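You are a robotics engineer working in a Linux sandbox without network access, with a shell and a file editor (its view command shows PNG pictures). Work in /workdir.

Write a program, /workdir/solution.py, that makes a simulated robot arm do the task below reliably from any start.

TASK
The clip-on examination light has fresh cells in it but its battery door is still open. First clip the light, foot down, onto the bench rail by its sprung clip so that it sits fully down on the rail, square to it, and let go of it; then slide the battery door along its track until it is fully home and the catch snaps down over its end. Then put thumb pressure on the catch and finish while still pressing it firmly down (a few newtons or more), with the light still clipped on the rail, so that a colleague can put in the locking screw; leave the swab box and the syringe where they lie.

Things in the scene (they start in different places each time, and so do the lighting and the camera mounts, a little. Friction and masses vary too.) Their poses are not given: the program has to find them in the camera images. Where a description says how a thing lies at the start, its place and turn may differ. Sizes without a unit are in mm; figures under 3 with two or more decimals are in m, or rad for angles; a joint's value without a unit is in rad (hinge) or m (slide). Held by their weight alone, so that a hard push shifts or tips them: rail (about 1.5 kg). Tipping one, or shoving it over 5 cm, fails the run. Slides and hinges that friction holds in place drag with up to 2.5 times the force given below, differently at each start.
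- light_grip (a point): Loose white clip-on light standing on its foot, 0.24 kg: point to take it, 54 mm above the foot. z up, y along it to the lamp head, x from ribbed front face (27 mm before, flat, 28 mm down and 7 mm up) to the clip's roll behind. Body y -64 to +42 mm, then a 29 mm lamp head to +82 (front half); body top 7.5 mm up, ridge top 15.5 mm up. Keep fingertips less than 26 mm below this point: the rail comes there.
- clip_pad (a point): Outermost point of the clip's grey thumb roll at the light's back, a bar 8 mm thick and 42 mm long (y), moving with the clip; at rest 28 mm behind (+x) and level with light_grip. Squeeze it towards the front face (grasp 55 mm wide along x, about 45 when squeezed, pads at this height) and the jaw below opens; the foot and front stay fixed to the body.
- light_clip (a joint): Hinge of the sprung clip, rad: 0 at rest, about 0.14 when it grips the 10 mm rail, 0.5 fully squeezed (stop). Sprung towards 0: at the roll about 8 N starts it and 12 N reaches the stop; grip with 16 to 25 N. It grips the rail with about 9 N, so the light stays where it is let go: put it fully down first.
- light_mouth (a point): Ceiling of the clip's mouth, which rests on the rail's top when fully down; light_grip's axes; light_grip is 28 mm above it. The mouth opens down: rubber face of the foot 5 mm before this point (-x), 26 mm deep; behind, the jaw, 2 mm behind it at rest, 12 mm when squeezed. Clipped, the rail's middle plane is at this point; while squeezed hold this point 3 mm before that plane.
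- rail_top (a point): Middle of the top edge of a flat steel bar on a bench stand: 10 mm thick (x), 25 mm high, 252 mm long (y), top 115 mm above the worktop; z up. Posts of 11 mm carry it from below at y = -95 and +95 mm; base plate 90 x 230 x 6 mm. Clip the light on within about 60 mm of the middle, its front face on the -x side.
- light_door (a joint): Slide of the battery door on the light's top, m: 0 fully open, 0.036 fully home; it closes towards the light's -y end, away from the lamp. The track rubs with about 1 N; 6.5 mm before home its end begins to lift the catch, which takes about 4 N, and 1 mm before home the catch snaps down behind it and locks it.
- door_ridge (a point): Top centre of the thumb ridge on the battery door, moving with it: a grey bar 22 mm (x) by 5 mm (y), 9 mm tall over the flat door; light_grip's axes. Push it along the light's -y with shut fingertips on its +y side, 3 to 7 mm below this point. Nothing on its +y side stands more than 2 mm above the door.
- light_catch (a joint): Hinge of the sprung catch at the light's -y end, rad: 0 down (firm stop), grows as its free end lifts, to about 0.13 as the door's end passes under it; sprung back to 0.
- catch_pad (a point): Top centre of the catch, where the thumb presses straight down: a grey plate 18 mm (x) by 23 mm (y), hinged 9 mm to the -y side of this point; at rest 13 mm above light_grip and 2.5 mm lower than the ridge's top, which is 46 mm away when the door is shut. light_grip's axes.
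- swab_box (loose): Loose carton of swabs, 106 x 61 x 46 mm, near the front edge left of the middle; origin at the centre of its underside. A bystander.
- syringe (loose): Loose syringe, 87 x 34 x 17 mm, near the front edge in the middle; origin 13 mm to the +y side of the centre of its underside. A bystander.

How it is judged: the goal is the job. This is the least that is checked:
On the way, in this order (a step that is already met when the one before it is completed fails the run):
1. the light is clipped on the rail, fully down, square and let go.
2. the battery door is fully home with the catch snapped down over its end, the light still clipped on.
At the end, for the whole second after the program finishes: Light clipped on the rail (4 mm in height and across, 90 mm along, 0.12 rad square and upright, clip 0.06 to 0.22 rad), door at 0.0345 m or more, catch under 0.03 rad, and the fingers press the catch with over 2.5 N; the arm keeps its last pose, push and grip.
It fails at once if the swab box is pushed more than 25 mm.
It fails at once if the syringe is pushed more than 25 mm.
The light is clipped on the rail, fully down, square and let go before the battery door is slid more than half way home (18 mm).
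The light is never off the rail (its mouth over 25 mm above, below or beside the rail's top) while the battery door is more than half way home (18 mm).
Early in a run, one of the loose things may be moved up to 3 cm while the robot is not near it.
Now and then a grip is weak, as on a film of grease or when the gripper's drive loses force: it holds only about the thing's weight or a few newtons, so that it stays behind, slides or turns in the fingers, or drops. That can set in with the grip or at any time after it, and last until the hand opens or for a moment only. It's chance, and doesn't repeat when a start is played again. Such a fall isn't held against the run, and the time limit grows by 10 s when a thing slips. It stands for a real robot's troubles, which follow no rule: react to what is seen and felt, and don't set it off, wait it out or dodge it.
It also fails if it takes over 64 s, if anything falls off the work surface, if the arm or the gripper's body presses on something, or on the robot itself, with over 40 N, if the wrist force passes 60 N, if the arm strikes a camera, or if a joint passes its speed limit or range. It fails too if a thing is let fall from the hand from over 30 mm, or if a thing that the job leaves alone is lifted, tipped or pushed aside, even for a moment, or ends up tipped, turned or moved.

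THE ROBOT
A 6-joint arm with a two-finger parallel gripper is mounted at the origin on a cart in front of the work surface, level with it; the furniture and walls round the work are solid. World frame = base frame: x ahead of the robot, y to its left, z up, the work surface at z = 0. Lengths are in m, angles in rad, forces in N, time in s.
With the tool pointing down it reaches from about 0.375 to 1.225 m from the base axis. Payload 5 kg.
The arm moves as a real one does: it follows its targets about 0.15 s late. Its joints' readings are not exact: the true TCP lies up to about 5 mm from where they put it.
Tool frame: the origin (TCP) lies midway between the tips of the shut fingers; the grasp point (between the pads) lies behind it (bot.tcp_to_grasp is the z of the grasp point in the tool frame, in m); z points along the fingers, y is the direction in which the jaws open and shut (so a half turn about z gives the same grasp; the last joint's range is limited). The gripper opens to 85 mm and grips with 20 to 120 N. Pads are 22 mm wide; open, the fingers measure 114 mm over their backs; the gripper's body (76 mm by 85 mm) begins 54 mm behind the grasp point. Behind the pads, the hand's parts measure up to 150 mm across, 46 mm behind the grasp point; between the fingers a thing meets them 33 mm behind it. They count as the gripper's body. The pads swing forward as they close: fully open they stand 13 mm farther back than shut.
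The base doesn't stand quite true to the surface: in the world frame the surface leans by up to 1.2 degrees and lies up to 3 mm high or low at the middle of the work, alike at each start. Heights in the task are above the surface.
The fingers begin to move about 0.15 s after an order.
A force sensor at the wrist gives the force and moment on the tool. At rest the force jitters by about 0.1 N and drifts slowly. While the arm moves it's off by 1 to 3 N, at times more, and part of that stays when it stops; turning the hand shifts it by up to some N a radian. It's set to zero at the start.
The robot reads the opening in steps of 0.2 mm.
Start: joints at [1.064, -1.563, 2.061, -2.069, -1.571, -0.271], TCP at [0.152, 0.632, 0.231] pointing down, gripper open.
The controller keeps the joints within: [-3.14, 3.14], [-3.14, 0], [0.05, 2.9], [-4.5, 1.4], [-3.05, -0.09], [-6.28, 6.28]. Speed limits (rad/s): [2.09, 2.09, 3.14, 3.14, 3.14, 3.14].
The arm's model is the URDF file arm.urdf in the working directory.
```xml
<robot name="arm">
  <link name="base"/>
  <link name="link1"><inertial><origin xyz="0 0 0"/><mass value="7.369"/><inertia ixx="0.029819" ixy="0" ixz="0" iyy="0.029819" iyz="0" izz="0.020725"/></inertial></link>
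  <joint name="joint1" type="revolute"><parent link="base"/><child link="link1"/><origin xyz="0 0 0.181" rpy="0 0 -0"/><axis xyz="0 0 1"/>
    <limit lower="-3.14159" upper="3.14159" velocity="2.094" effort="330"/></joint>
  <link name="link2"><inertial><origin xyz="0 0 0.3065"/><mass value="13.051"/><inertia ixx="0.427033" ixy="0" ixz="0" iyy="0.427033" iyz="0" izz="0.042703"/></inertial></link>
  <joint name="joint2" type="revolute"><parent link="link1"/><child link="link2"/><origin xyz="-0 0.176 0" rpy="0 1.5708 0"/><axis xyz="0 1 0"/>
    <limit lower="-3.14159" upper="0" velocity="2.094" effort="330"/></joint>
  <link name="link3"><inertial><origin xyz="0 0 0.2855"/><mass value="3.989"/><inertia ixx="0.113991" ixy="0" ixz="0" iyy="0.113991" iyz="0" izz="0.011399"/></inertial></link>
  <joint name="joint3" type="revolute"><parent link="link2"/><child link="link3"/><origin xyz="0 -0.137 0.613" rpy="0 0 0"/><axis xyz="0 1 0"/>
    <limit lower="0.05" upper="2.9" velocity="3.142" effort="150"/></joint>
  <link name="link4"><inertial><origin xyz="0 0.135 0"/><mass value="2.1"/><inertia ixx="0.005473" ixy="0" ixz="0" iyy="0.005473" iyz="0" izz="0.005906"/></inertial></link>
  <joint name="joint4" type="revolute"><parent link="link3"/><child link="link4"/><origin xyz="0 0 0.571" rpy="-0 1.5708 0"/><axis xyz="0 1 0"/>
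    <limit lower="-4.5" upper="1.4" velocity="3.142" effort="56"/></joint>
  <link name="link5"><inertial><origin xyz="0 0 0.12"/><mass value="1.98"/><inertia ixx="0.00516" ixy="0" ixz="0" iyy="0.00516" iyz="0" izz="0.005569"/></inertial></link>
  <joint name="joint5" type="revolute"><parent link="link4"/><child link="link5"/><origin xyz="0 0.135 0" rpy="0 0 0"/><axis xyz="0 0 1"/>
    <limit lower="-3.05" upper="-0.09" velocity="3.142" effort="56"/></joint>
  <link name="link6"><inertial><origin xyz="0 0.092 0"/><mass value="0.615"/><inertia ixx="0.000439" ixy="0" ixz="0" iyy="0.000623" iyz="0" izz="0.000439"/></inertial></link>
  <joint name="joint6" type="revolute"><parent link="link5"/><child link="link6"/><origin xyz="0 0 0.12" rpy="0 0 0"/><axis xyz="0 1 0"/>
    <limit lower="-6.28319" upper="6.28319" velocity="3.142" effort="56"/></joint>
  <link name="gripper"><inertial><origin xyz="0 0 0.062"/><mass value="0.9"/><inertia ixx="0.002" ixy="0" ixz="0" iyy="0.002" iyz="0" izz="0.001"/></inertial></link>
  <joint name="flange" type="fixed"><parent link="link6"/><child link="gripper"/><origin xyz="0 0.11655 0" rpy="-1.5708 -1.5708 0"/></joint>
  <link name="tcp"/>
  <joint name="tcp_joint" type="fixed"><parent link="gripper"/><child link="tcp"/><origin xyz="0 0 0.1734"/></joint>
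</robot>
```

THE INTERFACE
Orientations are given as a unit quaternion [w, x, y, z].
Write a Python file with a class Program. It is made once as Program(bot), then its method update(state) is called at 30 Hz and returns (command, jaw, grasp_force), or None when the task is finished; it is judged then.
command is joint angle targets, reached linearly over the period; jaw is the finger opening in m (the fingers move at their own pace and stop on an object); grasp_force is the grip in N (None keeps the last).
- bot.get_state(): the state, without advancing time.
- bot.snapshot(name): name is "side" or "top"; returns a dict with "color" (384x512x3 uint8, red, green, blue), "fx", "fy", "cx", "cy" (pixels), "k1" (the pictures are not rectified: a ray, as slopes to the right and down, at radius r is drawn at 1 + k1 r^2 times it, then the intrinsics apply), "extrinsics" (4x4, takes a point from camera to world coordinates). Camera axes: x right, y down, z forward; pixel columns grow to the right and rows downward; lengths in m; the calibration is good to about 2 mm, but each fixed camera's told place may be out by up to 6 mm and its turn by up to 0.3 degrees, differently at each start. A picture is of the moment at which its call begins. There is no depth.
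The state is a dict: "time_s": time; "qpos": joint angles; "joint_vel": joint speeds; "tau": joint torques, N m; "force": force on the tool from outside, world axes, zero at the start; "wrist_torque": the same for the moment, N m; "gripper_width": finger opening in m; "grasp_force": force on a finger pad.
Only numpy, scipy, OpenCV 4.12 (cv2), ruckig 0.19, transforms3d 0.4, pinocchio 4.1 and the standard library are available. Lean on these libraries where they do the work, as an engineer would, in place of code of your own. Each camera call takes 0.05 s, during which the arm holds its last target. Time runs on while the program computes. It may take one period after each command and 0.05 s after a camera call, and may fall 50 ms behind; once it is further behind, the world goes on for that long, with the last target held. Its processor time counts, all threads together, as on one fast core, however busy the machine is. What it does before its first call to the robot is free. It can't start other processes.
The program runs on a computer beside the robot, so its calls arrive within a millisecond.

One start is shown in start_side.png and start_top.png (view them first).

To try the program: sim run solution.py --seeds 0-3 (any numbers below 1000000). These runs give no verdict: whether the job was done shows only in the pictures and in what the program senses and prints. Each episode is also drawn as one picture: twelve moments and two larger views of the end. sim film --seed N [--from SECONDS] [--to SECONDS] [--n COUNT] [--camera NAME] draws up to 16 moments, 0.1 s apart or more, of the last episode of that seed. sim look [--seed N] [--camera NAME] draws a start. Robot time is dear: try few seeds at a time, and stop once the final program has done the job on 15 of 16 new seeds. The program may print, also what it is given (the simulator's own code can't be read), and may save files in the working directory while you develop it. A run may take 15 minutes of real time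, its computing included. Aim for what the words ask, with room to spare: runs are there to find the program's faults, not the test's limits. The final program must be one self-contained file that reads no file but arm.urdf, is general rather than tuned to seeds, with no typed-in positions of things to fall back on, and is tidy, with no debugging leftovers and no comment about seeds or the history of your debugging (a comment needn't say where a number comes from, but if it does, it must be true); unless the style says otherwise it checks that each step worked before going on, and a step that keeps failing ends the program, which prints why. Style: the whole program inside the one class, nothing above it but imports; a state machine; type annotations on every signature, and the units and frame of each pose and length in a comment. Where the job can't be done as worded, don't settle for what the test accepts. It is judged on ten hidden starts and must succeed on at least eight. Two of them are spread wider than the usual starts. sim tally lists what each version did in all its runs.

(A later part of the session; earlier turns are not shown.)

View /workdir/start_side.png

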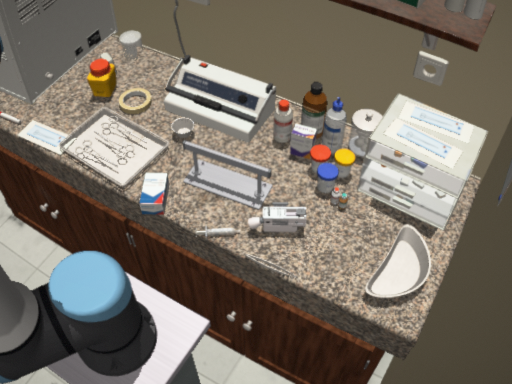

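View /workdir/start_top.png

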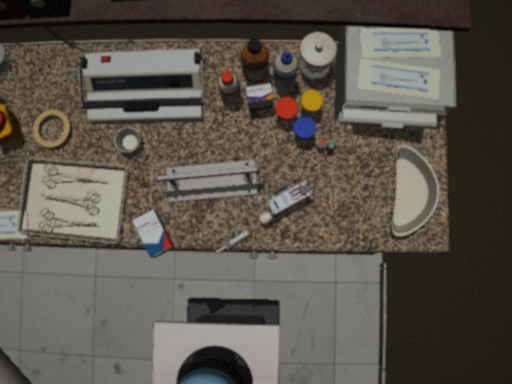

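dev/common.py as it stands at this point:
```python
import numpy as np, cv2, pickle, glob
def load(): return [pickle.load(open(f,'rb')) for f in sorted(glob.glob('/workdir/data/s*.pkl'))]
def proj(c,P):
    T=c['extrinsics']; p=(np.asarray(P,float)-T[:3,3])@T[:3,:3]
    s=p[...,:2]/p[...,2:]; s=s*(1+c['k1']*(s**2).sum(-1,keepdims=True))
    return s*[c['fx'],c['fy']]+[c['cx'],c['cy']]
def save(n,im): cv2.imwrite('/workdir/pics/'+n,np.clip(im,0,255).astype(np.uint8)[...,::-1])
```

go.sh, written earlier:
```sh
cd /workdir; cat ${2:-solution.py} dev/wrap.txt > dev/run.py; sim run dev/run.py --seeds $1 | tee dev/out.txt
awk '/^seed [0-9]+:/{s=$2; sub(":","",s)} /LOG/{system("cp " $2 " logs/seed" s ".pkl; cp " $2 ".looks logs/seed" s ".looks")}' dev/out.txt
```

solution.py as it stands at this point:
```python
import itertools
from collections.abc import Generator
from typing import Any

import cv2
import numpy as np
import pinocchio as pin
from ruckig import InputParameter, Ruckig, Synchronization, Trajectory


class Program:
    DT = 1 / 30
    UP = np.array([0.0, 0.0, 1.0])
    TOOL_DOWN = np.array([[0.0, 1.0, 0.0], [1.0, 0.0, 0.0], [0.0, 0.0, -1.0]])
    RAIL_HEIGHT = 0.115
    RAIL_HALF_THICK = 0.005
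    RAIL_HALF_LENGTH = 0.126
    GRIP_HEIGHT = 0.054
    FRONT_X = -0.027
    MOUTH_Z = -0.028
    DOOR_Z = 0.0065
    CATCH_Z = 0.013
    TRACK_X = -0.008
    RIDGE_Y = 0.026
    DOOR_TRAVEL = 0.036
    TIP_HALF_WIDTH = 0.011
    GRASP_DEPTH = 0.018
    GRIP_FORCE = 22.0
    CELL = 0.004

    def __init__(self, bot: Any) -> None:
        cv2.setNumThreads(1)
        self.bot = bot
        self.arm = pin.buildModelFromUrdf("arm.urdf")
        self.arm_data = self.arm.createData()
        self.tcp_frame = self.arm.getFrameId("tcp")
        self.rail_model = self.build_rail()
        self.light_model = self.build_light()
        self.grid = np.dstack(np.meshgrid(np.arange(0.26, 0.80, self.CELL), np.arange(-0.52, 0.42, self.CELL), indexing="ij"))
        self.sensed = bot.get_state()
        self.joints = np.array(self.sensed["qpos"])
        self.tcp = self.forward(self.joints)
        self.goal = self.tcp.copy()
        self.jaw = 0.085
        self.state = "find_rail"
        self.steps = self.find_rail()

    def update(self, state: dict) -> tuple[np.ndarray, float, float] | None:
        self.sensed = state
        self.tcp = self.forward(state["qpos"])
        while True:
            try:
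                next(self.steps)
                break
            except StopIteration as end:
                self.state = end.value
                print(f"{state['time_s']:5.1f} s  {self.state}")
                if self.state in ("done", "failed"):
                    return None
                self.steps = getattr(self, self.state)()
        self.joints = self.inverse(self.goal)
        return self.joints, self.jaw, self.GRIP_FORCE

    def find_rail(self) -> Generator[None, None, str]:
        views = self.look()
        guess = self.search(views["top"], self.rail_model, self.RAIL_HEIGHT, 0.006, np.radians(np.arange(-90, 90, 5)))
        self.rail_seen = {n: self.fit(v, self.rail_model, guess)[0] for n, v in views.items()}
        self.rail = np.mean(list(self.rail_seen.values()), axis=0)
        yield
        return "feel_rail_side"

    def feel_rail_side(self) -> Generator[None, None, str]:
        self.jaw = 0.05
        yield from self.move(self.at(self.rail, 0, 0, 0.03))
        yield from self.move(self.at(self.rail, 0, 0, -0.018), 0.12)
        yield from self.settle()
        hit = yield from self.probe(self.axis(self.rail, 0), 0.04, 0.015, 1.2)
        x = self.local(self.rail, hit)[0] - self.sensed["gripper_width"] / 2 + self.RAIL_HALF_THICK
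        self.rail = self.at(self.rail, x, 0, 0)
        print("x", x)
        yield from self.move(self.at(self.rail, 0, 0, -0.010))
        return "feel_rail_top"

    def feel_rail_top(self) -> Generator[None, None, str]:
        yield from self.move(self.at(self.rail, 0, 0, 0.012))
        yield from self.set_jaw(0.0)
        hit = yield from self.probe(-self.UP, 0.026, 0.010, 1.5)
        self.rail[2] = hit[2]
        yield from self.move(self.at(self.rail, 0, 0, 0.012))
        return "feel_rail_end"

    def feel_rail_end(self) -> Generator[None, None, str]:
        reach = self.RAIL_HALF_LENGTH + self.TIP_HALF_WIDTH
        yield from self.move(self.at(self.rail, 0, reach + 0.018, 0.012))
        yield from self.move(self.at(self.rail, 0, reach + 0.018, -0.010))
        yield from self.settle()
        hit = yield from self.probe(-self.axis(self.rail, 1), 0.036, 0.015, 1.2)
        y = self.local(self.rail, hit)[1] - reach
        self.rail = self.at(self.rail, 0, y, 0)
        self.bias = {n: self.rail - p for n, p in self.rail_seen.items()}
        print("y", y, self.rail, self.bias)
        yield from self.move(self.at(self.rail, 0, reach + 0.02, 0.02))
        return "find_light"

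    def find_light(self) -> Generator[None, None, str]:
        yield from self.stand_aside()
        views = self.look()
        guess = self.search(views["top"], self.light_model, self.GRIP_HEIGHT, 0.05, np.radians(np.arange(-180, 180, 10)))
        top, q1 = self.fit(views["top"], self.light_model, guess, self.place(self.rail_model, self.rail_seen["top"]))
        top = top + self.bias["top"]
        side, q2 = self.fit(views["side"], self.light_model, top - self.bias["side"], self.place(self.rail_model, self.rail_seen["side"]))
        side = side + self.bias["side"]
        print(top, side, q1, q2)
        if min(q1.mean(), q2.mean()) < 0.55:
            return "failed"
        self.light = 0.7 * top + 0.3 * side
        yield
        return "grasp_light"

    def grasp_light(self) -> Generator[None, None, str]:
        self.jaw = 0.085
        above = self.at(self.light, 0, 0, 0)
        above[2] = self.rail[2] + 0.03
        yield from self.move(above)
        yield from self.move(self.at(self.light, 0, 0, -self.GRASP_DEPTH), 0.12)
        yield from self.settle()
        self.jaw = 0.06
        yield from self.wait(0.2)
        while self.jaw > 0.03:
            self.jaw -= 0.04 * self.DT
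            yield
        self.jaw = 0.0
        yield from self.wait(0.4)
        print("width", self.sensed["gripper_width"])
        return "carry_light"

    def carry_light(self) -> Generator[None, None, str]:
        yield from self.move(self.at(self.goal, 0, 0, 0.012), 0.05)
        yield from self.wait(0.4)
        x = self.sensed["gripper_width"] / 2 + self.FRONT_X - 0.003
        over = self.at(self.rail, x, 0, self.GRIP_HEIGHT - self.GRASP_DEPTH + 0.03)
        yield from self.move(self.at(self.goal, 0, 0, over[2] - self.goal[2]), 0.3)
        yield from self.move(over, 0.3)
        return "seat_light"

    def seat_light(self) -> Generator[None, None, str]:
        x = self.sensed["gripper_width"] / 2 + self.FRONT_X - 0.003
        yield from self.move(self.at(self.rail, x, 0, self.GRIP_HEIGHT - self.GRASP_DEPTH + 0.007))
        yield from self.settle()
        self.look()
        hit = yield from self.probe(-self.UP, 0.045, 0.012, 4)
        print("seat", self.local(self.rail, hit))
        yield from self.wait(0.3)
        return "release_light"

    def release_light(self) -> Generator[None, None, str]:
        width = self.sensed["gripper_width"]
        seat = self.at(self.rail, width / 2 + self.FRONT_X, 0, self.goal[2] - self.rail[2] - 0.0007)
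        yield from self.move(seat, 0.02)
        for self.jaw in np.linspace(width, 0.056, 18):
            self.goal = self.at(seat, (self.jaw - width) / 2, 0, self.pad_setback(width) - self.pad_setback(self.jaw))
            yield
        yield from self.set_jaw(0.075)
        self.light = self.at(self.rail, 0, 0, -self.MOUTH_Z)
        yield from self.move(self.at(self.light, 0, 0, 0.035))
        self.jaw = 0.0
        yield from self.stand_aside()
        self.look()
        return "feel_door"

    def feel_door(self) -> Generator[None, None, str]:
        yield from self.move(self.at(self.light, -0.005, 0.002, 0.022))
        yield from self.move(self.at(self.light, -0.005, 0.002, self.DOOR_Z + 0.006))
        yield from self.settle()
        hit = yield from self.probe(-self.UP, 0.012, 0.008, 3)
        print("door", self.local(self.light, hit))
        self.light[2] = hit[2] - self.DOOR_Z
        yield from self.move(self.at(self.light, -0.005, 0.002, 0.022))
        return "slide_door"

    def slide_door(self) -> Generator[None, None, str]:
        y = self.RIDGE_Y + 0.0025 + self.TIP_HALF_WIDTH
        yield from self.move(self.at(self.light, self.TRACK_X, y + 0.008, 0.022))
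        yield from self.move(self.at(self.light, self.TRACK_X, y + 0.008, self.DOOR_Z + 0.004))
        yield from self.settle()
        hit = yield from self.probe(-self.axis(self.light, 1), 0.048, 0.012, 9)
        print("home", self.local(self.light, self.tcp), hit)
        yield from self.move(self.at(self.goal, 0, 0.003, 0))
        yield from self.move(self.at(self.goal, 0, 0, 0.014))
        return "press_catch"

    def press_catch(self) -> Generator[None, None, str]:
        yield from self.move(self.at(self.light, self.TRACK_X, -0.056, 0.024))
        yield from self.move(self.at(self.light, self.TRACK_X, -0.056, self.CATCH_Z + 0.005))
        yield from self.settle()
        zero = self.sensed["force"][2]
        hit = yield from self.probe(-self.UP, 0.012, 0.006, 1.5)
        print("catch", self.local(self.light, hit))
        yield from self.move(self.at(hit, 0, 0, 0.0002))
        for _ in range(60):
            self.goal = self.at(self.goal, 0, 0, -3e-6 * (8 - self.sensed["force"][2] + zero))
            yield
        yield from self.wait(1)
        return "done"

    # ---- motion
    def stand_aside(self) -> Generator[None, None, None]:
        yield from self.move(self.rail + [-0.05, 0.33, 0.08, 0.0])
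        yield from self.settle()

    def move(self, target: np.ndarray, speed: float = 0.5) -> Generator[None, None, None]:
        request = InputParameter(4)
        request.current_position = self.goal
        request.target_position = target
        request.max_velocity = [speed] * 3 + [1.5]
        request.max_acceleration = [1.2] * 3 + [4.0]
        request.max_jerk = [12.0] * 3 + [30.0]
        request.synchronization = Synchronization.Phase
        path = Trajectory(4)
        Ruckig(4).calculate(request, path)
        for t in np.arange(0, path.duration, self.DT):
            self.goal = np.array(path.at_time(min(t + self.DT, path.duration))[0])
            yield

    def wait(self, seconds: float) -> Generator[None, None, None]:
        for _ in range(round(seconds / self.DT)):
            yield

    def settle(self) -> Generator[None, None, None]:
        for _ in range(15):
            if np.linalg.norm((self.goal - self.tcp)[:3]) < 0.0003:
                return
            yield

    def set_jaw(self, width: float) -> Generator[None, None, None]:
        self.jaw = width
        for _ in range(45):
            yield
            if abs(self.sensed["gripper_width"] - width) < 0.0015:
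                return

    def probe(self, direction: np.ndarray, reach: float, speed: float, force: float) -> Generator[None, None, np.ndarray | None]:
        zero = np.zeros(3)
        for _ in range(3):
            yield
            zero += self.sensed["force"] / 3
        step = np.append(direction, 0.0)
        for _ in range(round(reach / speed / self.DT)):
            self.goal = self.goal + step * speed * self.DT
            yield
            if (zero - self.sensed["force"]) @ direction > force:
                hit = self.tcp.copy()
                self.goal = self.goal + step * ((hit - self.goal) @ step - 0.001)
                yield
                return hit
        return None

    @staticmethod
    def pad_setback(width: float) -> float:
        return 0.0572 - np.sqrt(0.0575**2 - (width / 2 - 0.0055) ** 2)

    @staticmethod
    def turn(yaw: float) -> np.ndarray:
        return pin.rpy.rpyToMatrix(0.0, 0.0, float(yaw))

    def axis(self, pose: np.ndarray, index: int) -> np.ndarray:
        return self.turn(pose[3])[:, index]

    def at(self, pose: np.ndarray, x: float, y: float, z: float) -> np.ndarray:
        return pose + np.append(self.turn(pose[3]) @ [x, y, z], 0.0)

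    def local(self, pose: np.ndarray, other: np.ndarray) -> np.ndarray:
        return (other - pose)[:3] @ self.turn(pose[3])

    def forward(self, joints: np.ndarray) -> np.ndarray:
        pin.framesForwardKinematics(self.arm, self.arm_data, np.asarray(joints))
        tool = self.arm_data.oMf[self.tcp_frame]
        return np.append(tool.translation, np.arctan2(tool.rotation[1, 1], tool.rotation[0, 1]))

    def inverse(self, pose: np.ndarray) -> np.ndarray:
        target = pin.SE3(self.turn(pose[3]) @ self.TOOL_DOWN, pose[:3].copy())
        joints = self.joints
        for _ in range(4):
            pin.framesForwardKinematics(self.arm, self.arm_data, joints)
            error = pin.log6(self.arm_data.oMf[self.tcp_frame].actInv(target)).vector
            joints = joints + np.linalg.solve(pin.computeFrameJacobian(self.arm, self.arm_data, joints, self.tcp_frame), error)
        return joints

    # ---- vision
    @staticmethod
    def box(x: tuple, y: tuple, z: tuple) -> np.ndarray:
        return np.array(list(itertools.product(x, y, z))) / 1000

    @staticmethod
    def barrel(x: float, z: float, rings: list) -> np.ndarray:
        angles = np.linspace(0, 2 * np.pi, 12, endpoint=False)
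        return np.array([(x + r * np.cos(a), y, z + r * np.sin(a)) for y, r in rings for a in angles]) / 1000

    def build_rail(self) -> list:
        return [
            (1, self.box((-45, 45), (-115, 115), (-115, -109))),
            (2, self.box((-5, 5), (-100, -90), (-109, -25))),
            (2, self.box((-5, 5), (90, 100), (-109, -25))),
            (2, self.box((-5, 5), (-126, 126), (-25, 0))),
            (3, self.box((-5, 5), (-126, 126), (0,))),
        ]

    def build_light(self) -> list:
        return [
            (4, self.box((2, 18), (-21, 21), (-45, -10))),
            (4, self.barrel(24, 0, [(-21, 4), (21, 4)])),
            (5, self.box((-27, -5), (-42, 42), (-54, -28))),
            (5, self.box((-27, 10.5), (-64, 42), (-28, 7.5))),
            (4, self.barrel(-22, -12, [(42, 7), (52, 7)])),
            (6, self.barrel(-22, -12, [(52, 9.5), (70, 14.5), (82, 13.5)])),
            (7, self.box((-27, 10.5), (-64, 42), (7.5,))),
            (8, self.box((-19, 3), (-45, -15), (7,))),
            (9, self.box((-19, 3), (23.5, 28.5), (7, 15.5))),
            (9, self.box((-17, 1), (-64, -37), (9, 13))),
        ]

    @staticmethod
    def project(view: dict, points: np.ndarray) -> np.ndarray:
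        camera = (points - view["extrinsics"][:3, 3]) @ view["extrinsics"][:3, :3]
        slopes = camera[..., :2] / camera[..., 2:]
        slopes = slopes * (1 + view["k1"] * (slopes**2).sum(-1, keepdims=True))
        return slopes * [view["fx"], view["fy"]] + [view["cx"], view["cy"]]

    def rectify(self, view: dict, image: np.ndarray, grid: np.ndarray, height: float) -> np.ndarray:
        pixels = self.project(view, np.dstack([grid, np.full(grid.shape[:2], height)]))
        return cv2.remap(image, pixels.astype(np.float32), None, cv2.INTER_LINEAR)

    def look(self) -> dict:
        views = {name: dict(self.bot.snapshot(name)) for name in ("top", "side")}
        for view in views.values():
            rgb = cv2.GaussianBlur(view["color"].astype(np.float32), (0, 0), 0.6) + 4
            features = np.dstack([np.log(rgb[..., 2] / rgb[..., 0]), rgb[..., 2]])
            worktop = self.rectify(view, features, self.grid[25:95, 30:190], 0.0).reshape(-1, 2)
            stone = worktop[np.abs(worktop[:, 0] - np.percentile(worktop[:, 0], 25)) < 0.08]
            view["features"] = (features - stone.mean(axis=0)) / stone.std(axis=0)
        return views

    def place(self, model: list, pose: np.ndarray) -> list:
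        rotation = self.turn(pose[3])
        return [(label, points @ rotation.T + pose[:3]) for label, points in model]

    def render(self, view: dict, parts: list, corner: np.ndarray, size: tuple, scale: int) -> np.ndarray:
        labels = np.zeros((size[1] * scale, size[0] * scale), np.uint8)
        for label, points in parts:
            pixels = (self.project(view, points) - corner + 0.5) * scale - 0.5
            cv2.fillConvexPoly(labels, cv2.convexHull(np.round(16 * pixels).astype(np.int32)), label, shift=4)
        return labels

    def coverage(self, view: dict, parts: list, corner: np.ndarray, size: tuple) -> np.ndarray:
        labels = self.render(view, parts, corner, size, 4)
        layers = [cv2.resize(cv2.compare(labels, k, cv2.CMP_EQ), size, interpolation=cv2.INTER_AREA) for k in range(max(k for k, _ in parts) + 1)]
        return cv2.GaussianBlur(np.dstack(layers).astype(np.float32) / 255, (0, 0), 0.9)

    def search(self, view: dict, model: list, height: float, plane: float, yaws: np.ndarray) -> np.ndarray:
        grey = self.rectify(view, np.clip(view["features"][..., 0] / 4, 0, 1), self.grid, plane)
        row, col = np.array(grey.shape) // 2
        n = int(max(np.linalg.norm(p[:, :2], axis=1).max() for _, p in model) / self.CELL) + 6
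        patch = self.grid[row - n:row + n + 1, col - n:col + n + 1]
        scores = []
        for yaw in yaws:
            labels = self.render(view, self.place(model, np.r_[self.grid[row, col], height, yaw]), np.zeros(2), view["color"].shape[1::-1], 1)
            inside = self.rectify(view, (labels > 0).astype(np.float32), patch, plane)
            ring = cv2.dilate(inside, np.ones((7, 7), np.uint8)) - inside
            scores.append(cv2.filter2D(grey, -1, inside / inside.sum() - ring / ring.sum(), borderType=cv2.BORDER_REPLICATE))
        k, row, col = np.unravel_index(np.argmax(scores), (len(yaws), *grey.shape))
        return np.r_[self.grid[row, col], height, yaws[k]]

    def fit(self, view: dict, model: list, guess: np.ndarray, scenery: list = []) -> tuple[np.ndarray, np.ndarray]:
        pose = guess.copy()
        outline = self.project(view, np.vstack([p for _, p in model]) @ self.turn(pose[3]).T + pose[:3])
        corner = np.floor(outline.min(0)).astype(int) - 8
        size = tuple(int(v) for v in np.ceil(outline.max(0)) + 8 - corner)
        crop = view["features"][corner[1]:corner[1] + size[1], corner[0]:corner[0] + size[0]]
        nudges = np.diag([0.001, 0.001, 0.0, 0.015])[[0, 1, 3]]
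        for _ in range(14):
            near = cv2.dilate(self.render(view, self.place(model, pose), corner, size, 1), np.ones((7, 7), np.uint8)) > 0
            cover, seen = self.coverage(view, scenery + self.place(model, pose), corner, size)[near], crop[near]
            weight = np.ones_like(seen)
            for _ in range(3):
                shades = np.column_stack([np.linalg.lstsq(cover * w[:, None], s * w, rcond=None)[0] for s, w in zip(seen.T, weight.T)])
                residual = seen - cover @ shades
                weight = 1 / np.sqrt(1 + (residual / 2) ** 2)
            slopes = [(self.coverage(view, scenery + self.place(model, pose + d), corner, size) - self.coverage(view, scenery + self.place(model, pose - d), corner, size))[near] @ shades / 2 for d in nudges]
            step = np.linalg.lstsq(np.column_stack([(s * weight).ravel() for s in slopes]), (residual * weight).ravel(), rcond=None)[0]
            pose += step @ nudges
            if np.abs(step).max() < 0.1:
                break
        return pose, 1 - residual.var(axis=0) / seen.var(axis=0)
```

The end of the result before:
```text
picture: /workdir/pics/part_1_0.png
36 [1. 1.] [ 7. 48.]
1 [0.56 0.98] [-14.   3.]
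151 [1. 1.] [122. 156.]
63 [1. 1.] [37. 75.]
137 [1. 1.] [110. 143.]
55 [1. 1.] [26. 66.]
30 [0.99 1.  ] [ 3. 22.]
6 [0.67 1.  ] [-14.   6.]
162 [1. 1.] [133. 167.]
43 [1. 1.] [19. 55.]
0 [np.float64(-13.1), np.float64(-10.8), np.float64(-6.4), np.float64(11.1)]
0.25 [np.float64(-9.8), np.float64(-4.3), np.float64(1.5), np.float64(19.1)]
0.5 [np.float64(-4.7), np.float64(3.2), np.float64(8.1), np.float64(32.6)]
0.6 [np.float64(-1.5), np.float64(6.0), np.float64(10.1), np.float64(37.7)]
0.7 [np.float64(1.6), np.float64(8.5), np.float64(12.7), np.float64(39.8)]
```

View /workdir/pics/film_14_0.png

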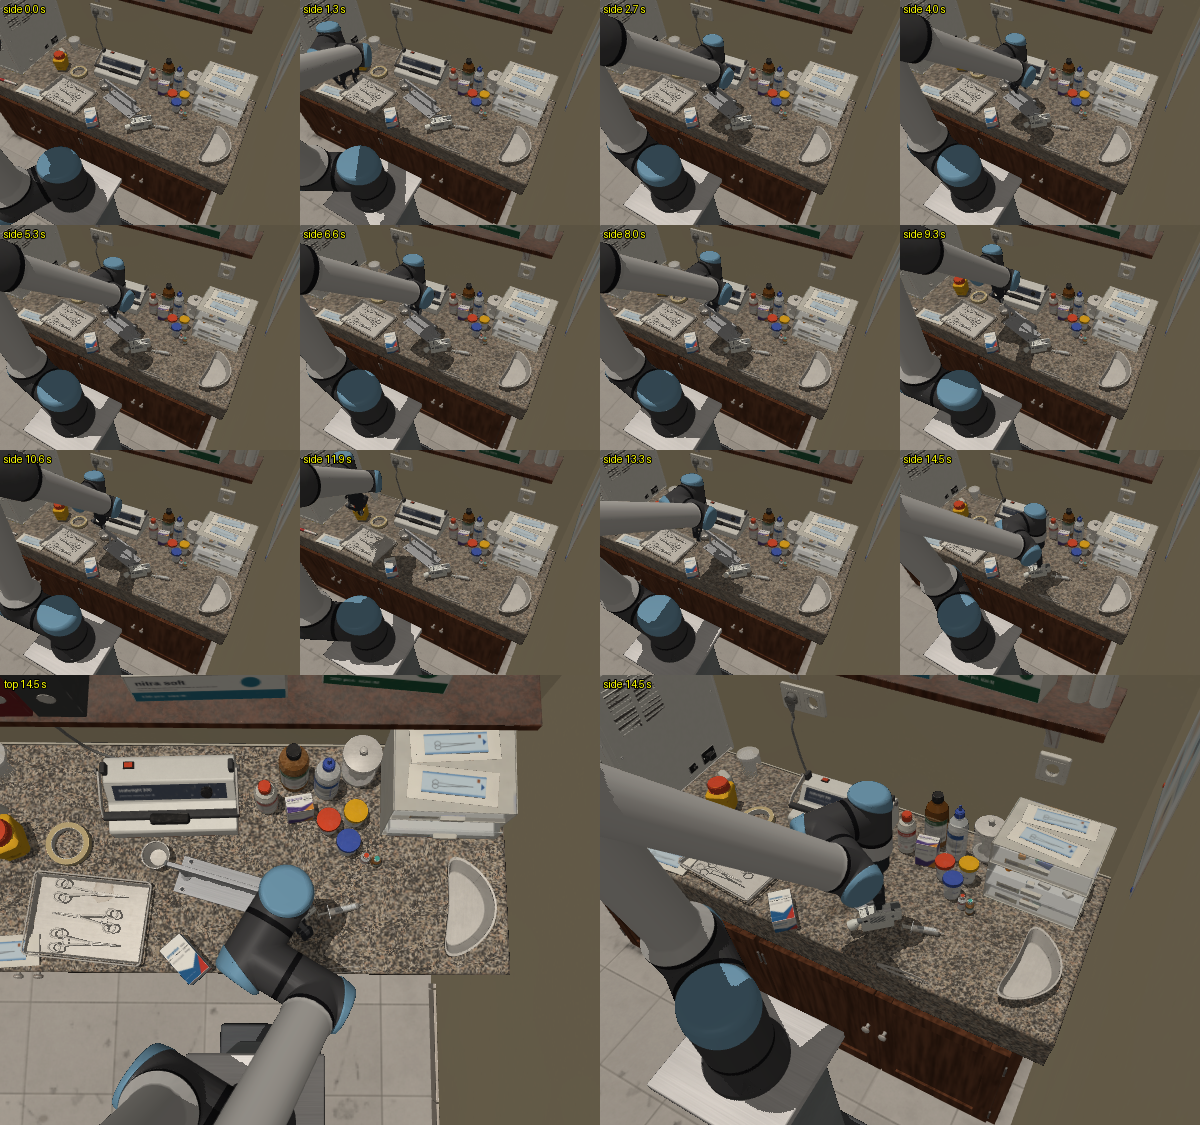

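```bash
cd /workdir; python3 - <<'E'
s=open('solution.py').read()
a=s.index("    def grasp_light"); b=s.index("    def feel_door")
s=s[:a]+'''    def clearance(self, shift: float, tilt: float) -> float:
        bar = np.array(list(itertools.product((-0.005, 0.005), np.linspace(-0.126, 0.126, 43), (0, -0.012, -0.025))))
        points = (bar @ self.turn(self.rail[3]).T + (self.rail - self.light)[:3]) @ self.turn(self.light[3])
        points = (points - [0, shift, 0.003]) @ pin.rpy.rpyToMatrix(tilt, 0.0, 0.0)
        half = 0.034
        hand = np.array([[half + 0.0145, 0.011, -0.019], [half + 0.033, 0.014, 0.024], [half + 0.015, 0.020, 0.028], [0.043, 0.038, 0.052]])
        gaps = np.stack([abs(points[:, [0]]) - hand[:, 0], abs(points[:, [1]]) - hand[:, 1], hand[:, 2] - points[:, [2]]], axis=-1)
        return np.linalg.norm(np.maximum(gaps, 0), axis=-1).min()

    def hand_on(self, light: np.ndarray, width: float, back: float = 0.0) -> np.ndarray:
        depth = 0.0187 + self.pad_setback(width) - back
        pose = self.at(light, min(width, 0.055) / 2 + self.FRONT_X, self.shift + depth * np.sin(self.tilt), 0.003 - depth * np.cos(self.tilt))
        pose[4] = self.tilt
        return pose

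    def grasp_light(self) -> Generator[None, None, str]:
        options = sorted(itertools.product((0.0, -0.009, 0.009), (0.0, 0.25, -0.25, 0.5, -0.5, 0.7, -0.7)), key=lambda o: abs(o[1]) + 20 * abs(o[0]))
        self.shift, self.tilt = max(options, key=lambda o: min(self.clearance(*o), 0.010))
        print("grasp", self.shift, self.tilt, self.clearance(self.shift, self.tilt))
        self.jaw = 0.068
        self.back = 0.12 / np.cos(self.tilt)
        yield from self.move(self.hand_on(self.light, self.jaw, self.back))
        yield from self.move(self.hand_on(self.light, self.jaw), 0.10)
        yield from self.settle()
        for self.jaw in np.linspace(self.jaw, 0.044, 22):
            self.goal = self.hand_on(self.light, self.jaw)
            yield
        self.jaw = 0.0
        yield from self.wait(0.4)
        self.width = self.sensed["gripper_width"]
        print("width", self.width)
        return "carry_light"

    def carry_light(self) -> Generator[None, None, str]:
        yield from self.move(self.hand_on(self.light, self.width, 0.010), 0.05)
        yield from self.wait(0.4)
        over = self.at(self.rail, -0.003, 0, self.GRIP_HEIGHT + 0.03)
        yield from self.move(self.hand_on(self.light, self.width, (over[2] - self.light[2]) / np.cos(self.tilt)), 0.3)
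        yield from self.move(self.hand_on(over, self.width), 0.3)
        return "seat_light"

    def seat_light(self) -> Generator[None, None, str]:
        yield from self.move(self.hand_on(self.at(self.rail, -0.003, 0, self.GRIP_HEIGHT + 0.007), self.width))
        yield from self.settle()
        self.look()
        hit = yield from self.probe(-self.UP, 0.045, 0.012, 4)
        self.light = self.at(self.rail, 0, 0, -self.MOUTH_Z)
        self.rise = hit[2] - self.hand_on(self.light, self.width)[2]
        print("seat", self.rise)
        yield from self.wait(0.3)
        return "release_light"

    def release_light(self) -> Generator[None, None, str]:
        seat = self.at(self.light, 0, 0, self.rise)
        yield from self.move(self.hand_on(seat, self.width), 0.02)
        for self.jaw in np.linspace(self.width, 0.057, 18):
            self.goal = self.hand_on(seat, self.jaw)
            yield
        yield from self.set_jaw(0.072)
        yield from self.move(self.hand_on(seat, self.jaw, 0.07))
        self.jaw = 0.0
        yield from self.stand_aside()
        views = self.look()
        for n in views:
            p, q = self.fit(views[n], self.light_model, self.light - self.bias[n], self.place(self.rail_model, self.rail_seen[n]))
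            print(n, self.local(self.light, p + self.bias[n]), (p + self.bias[n] - self.light)[3], q)
        return "feel_door"

'''+s[b:]
s=s.replace("self.at(self.light, -0.005, 0.002, 0.022))\n        yield from self.move(self.at(self.light, -0.005, 0.002, self.DOOR_Z","self.at(self.light, -0.005, 0.002, 0.03))\n        yield from self.move(self.at(self.light, -0.005, 0.002, self.DOOR_Z")
s=s.replace("InputParameter(4)","InputParameter(5)").replace("Trajectory(4)","Trajectory(5)").replace("Ruckig(4)","Ruckig(5)")
s=s.replace("+ [1.5]","+ [1.5, 0.8]").replace("+ [4.0]","+ [4.0, 3.0]").replace("+ [30.0]","+ [30.0, 30.0]")
s=s.replace("np.append(direction, 0.0)","np.append(direction, [0.0, 0.0])").replace("@ [x, y, z], 0.0)","@ [x, y, z], [0.0, 0.0])")
s=s.replace("return np.append(tool.translation, np.arctan2(tool.rotation[1, 1], tool.rotation[0, 1]))","tilt, _, yaw = pin.rpy.matrixToRpy(tool.rotation @ self.TOOL_DOWN.T)\n        return np.append(tool.translation, [yaw, tilt])")
s=s.replace("pin.SE3(self.turn(pose[3]) @ self.TOOL_DOWN","pin.SE3(pin.rpy.rpyToMatrix(pose[4], 0.0, pose[3]) @ self.TOOL_DOWN")
s=s.replace("0.33, 0.08, 0.0]","0.33, 0.10, 0.0, 0.0]").replace("height, yaws[k]]","height, yaws[k], 0.0]").replace("np.diag([0.001, 0.001, 0.0, 0.015])","np.diag([0.001, 0.001, 0.0, 0.015, 0.0])")
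open('solution.py','w').write(s)
w=open('dev/wrap.txt').read().replace("len(s.log)%30==0","len(s.log)%15==0")
open('dev/wrap.txt','w').write(w)
E
bash dev/go.sh 0-1; python3 dev/plot.py logs/seed0.pkl 13 60; python3 dev/plot.py logs/seed1.pkl 13 60 pics/b.png
```

View /workdir/pics/a.png

View /workdir/pics/b.png

```text
seed 0: ran (41.78 s, 0.47 s of it while the program computed)
  peaks (forces smoothed over 0.04 s; joint_speed as a share of its limit): {'wrist_N': 33.99, 'joint_speed': 0.72}
  printed:
    LOG /workdir/logs/14186.517.pkl
      0.4 s  feel_rail_side
    x 0.00420100816274331
      5.1 s  feel_rail_top
      7.7 s  feel_rail_end
    y 0.0012113731251649218 [ 0.54119473  0.08074628  0.1164416  -0.29019798  0.        ] {'top': array([-0.00191992,  0.00028977,  0.0014416 ,  0.00157375,  0.        ]), 'side': array([ 0.01066387, -0.00037249,  0.0014416 , -0.00157375,  0.        ])}
     10.9 s  find_light
    [ 0.4613682  -0.07164218  0.0554416   0.6909597   0.        ] [ 0.46314979 -0.07143582  0.0554416   0.694315    0.        ] [0.8845264  0.86078274] [0.86287904 0.7909154 ]
     12.3 s  grasp_light
    grasp -0.009 0.7 0.00846852654838749
    width 0.046368
     16.7 s  carry_light
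     19.4 s  seat_light
    seat 0.0021516211151189346
     23.3 s  release_light
    top [-9.06585265e-04 -1.00580895e-03  2.77555756e-17] 0.007791821490973183 [0.9110506 0.7447696]
    side [-2.20851873e-04 -1.90419759e-03  2.77555756e-17] -0.01915936533361673 [0.48997372 0.61526823]
     26.4 s  feel_door
    door [-0.00494489  0.00200097  0.00700348]
     29.7 s  slide_door
    home [-0.00785382  0.00144381  0.01069949] None
     35.4 s  press_catch
    catch [-0.00795122 -0.05599059  0.01408826]
     40.5 s  done
seed 1: ran (42.08 s, 0.48 s of it while the program computed)
  peaks (forces smoothed over 0.04 s; joint_speed as a share of its limit): {'wrist_N': 25.37, 'joint_speed': 0.62}
  printed:
    LOG /workdir/logs/14186.489.pkl
      0.3 s  feel_rail_side
    x 0.0033532586058359513
      5.2 s  feel_rail_top
      7.6 s  feel_rail_end
    y -0.00140150617818946 [ 0.57620925 -0.00214703  0.11809805  0.02869938  0.        ] {'top': array([ 0.00536922, -0.00718036,  0.00309805,  0.00351933,  0.        ]), 'side': array([ 0.00141497,  0.00457095,  0.00309805, -0.00351933,  0.        ])}
     11.0 s  find_light
    [ 0.51989034 -0.22732266  0.05709805  0.22228196  0.        ] [ 0.52085155 -0.22650655  0.05709805  0.22212074  0.        ] [0.90782034 0.81508183] [0.8657435  0.74585366]
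     12.4 s  grasp_light
    grasp 0.0 0.0 0.056385329078691815
    width 0.045953999999999995
     16.8 s  carry_light
     19.5 s  seat_light
    seat 0.0001396998630714963
     23.5 s  release_light
    top [-2.98157387e-04 -2.42954101e-03  2.77555756e-17] 0.004135572828236039 [0.8304021 0.7796254]
    side [ 6.50250149e-04 -2.47406113e-04  2.77555756e-17] -0.03891024668700993 [0.44983822 0.5162624 ]
     26.6 s  feel_door
    door [-0.00494797  0.00198443  0.00700608]
     29.9 s  slide_door
    home [-0.00797327  0.00142966  0.01052128] None
     35.6 s  press_catch
    catch [-0.00799654 -0.05600068  0.01364106]
     40.8 s  done
seed 0 drawn, picture: /workdir/pics/film_16_0.png
seed 1 drawn, picture: /workdir/pics/film_16_1.png
2 run
```

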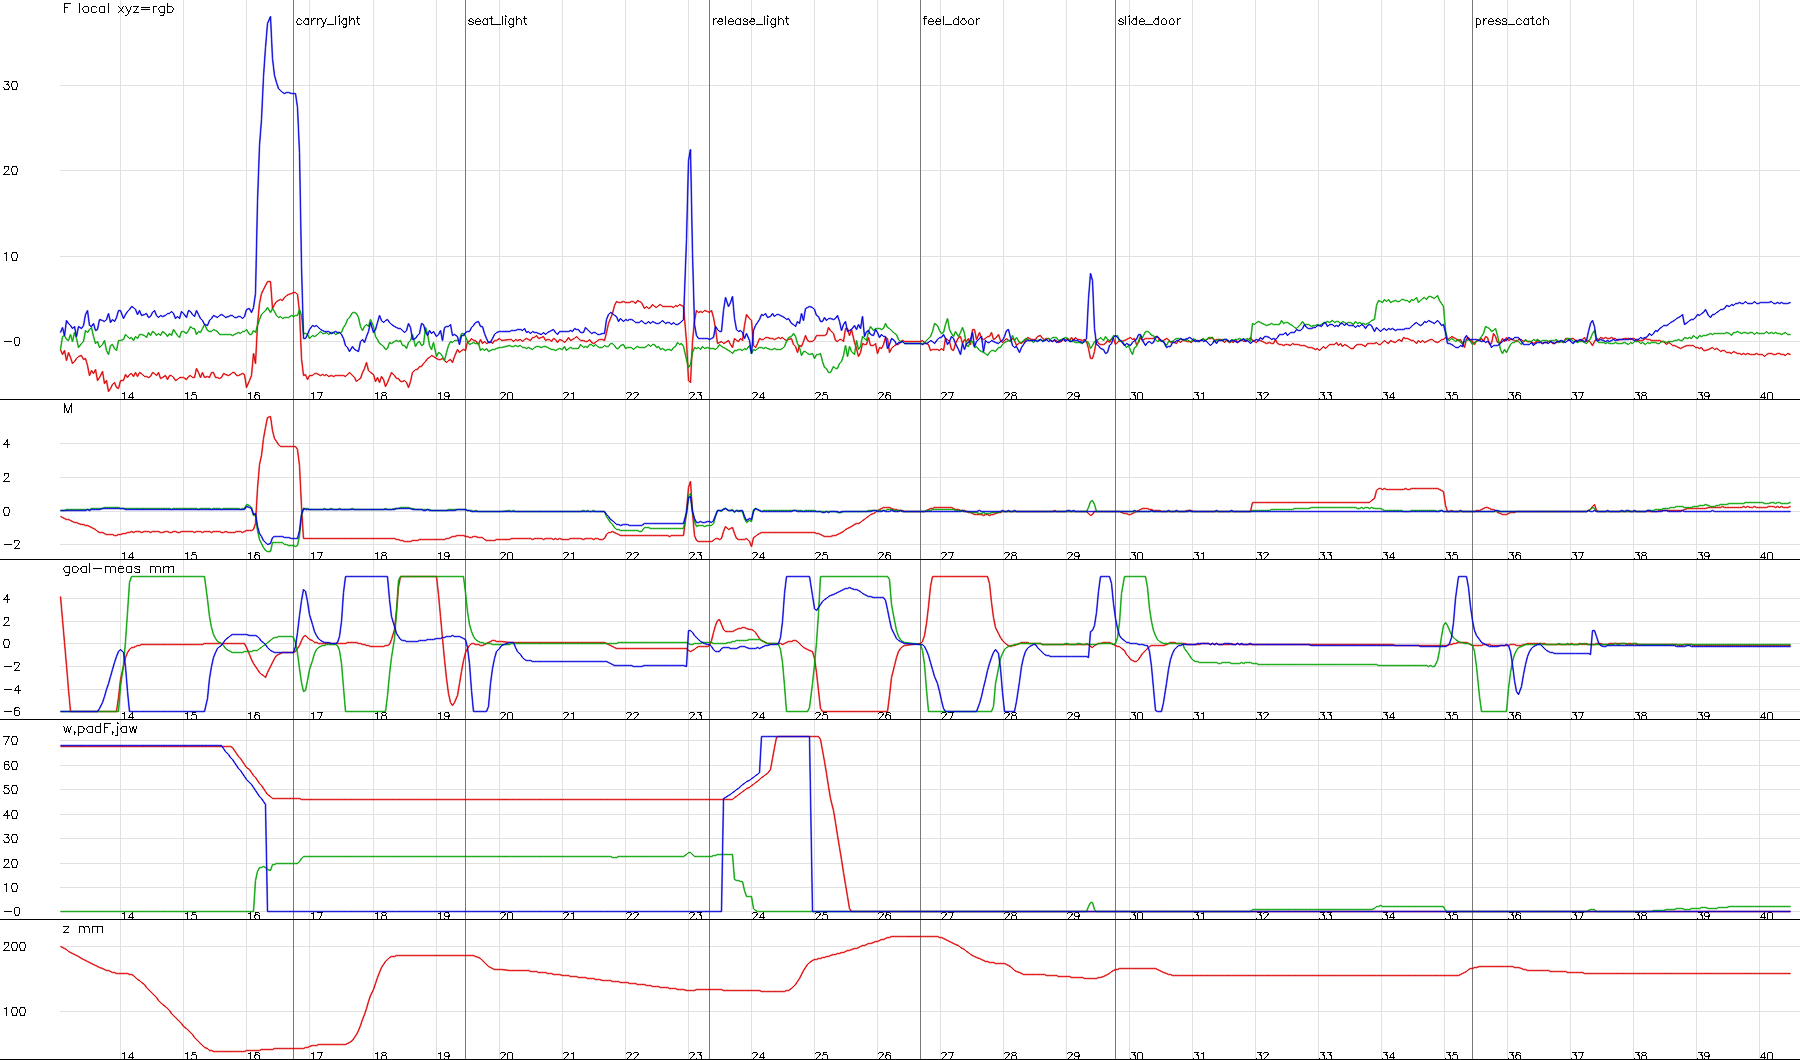

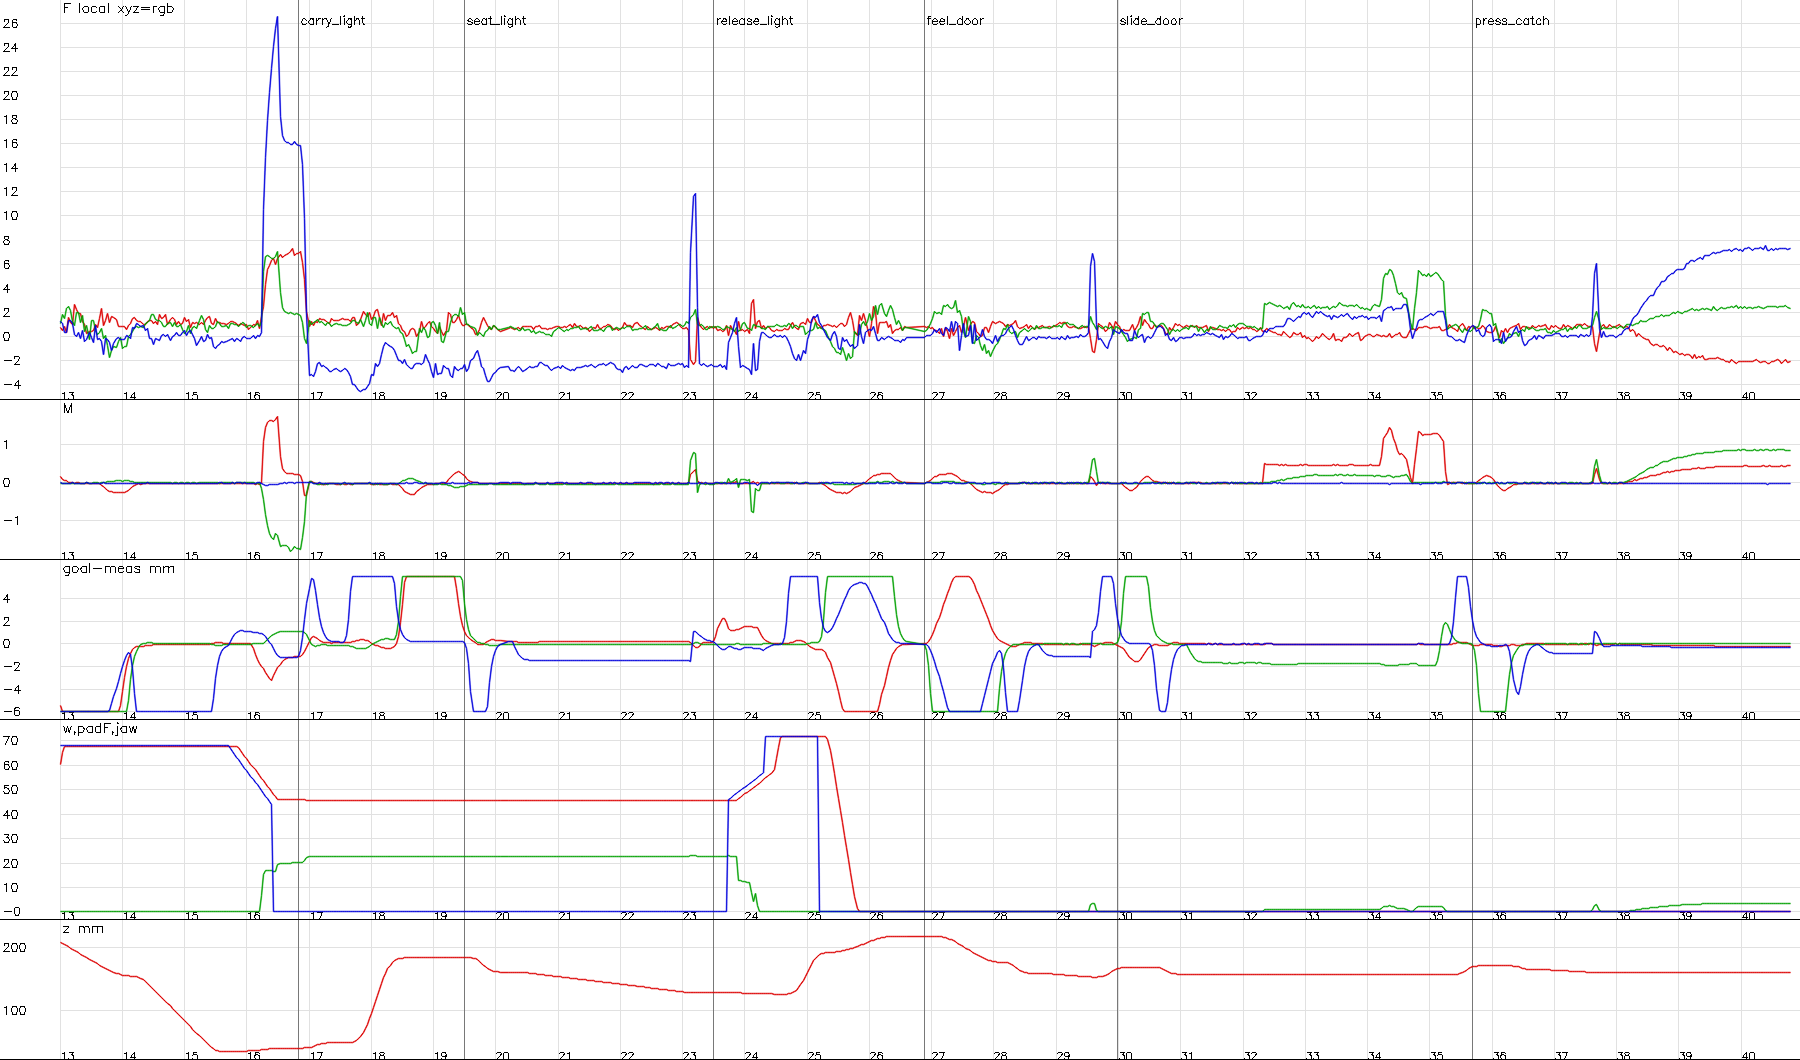

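```bash
cd /workdir; cat > dev/v4.py <<'E'
import sys; from common import *
t=[]
for sd in sys.argv[1:]:
    looks,info=pickle.load(open(f'/workdir/logs/seed{sd}.looks','rb')); row=[]
    for st,tm,tcp,V in looks[2:][-2:]:
        for n in('side','top'):
            u,v=proj(V[n],info['rail'][:3]+[0,0,.02]).astype(int); row.append(cv2.resize(V[n]['color'][v-40:v+40,u-48:u+48],None,fx=5,fy=5,interpolation=cv2.INTER_CUBIC))
    t.append(np.hstack(row))
save('a.png',np.vstack(t))
E
python3 dev/v4.py 0 1
```

View /workdir/pics/a.png

View /workdir/pics/film_16_1.png

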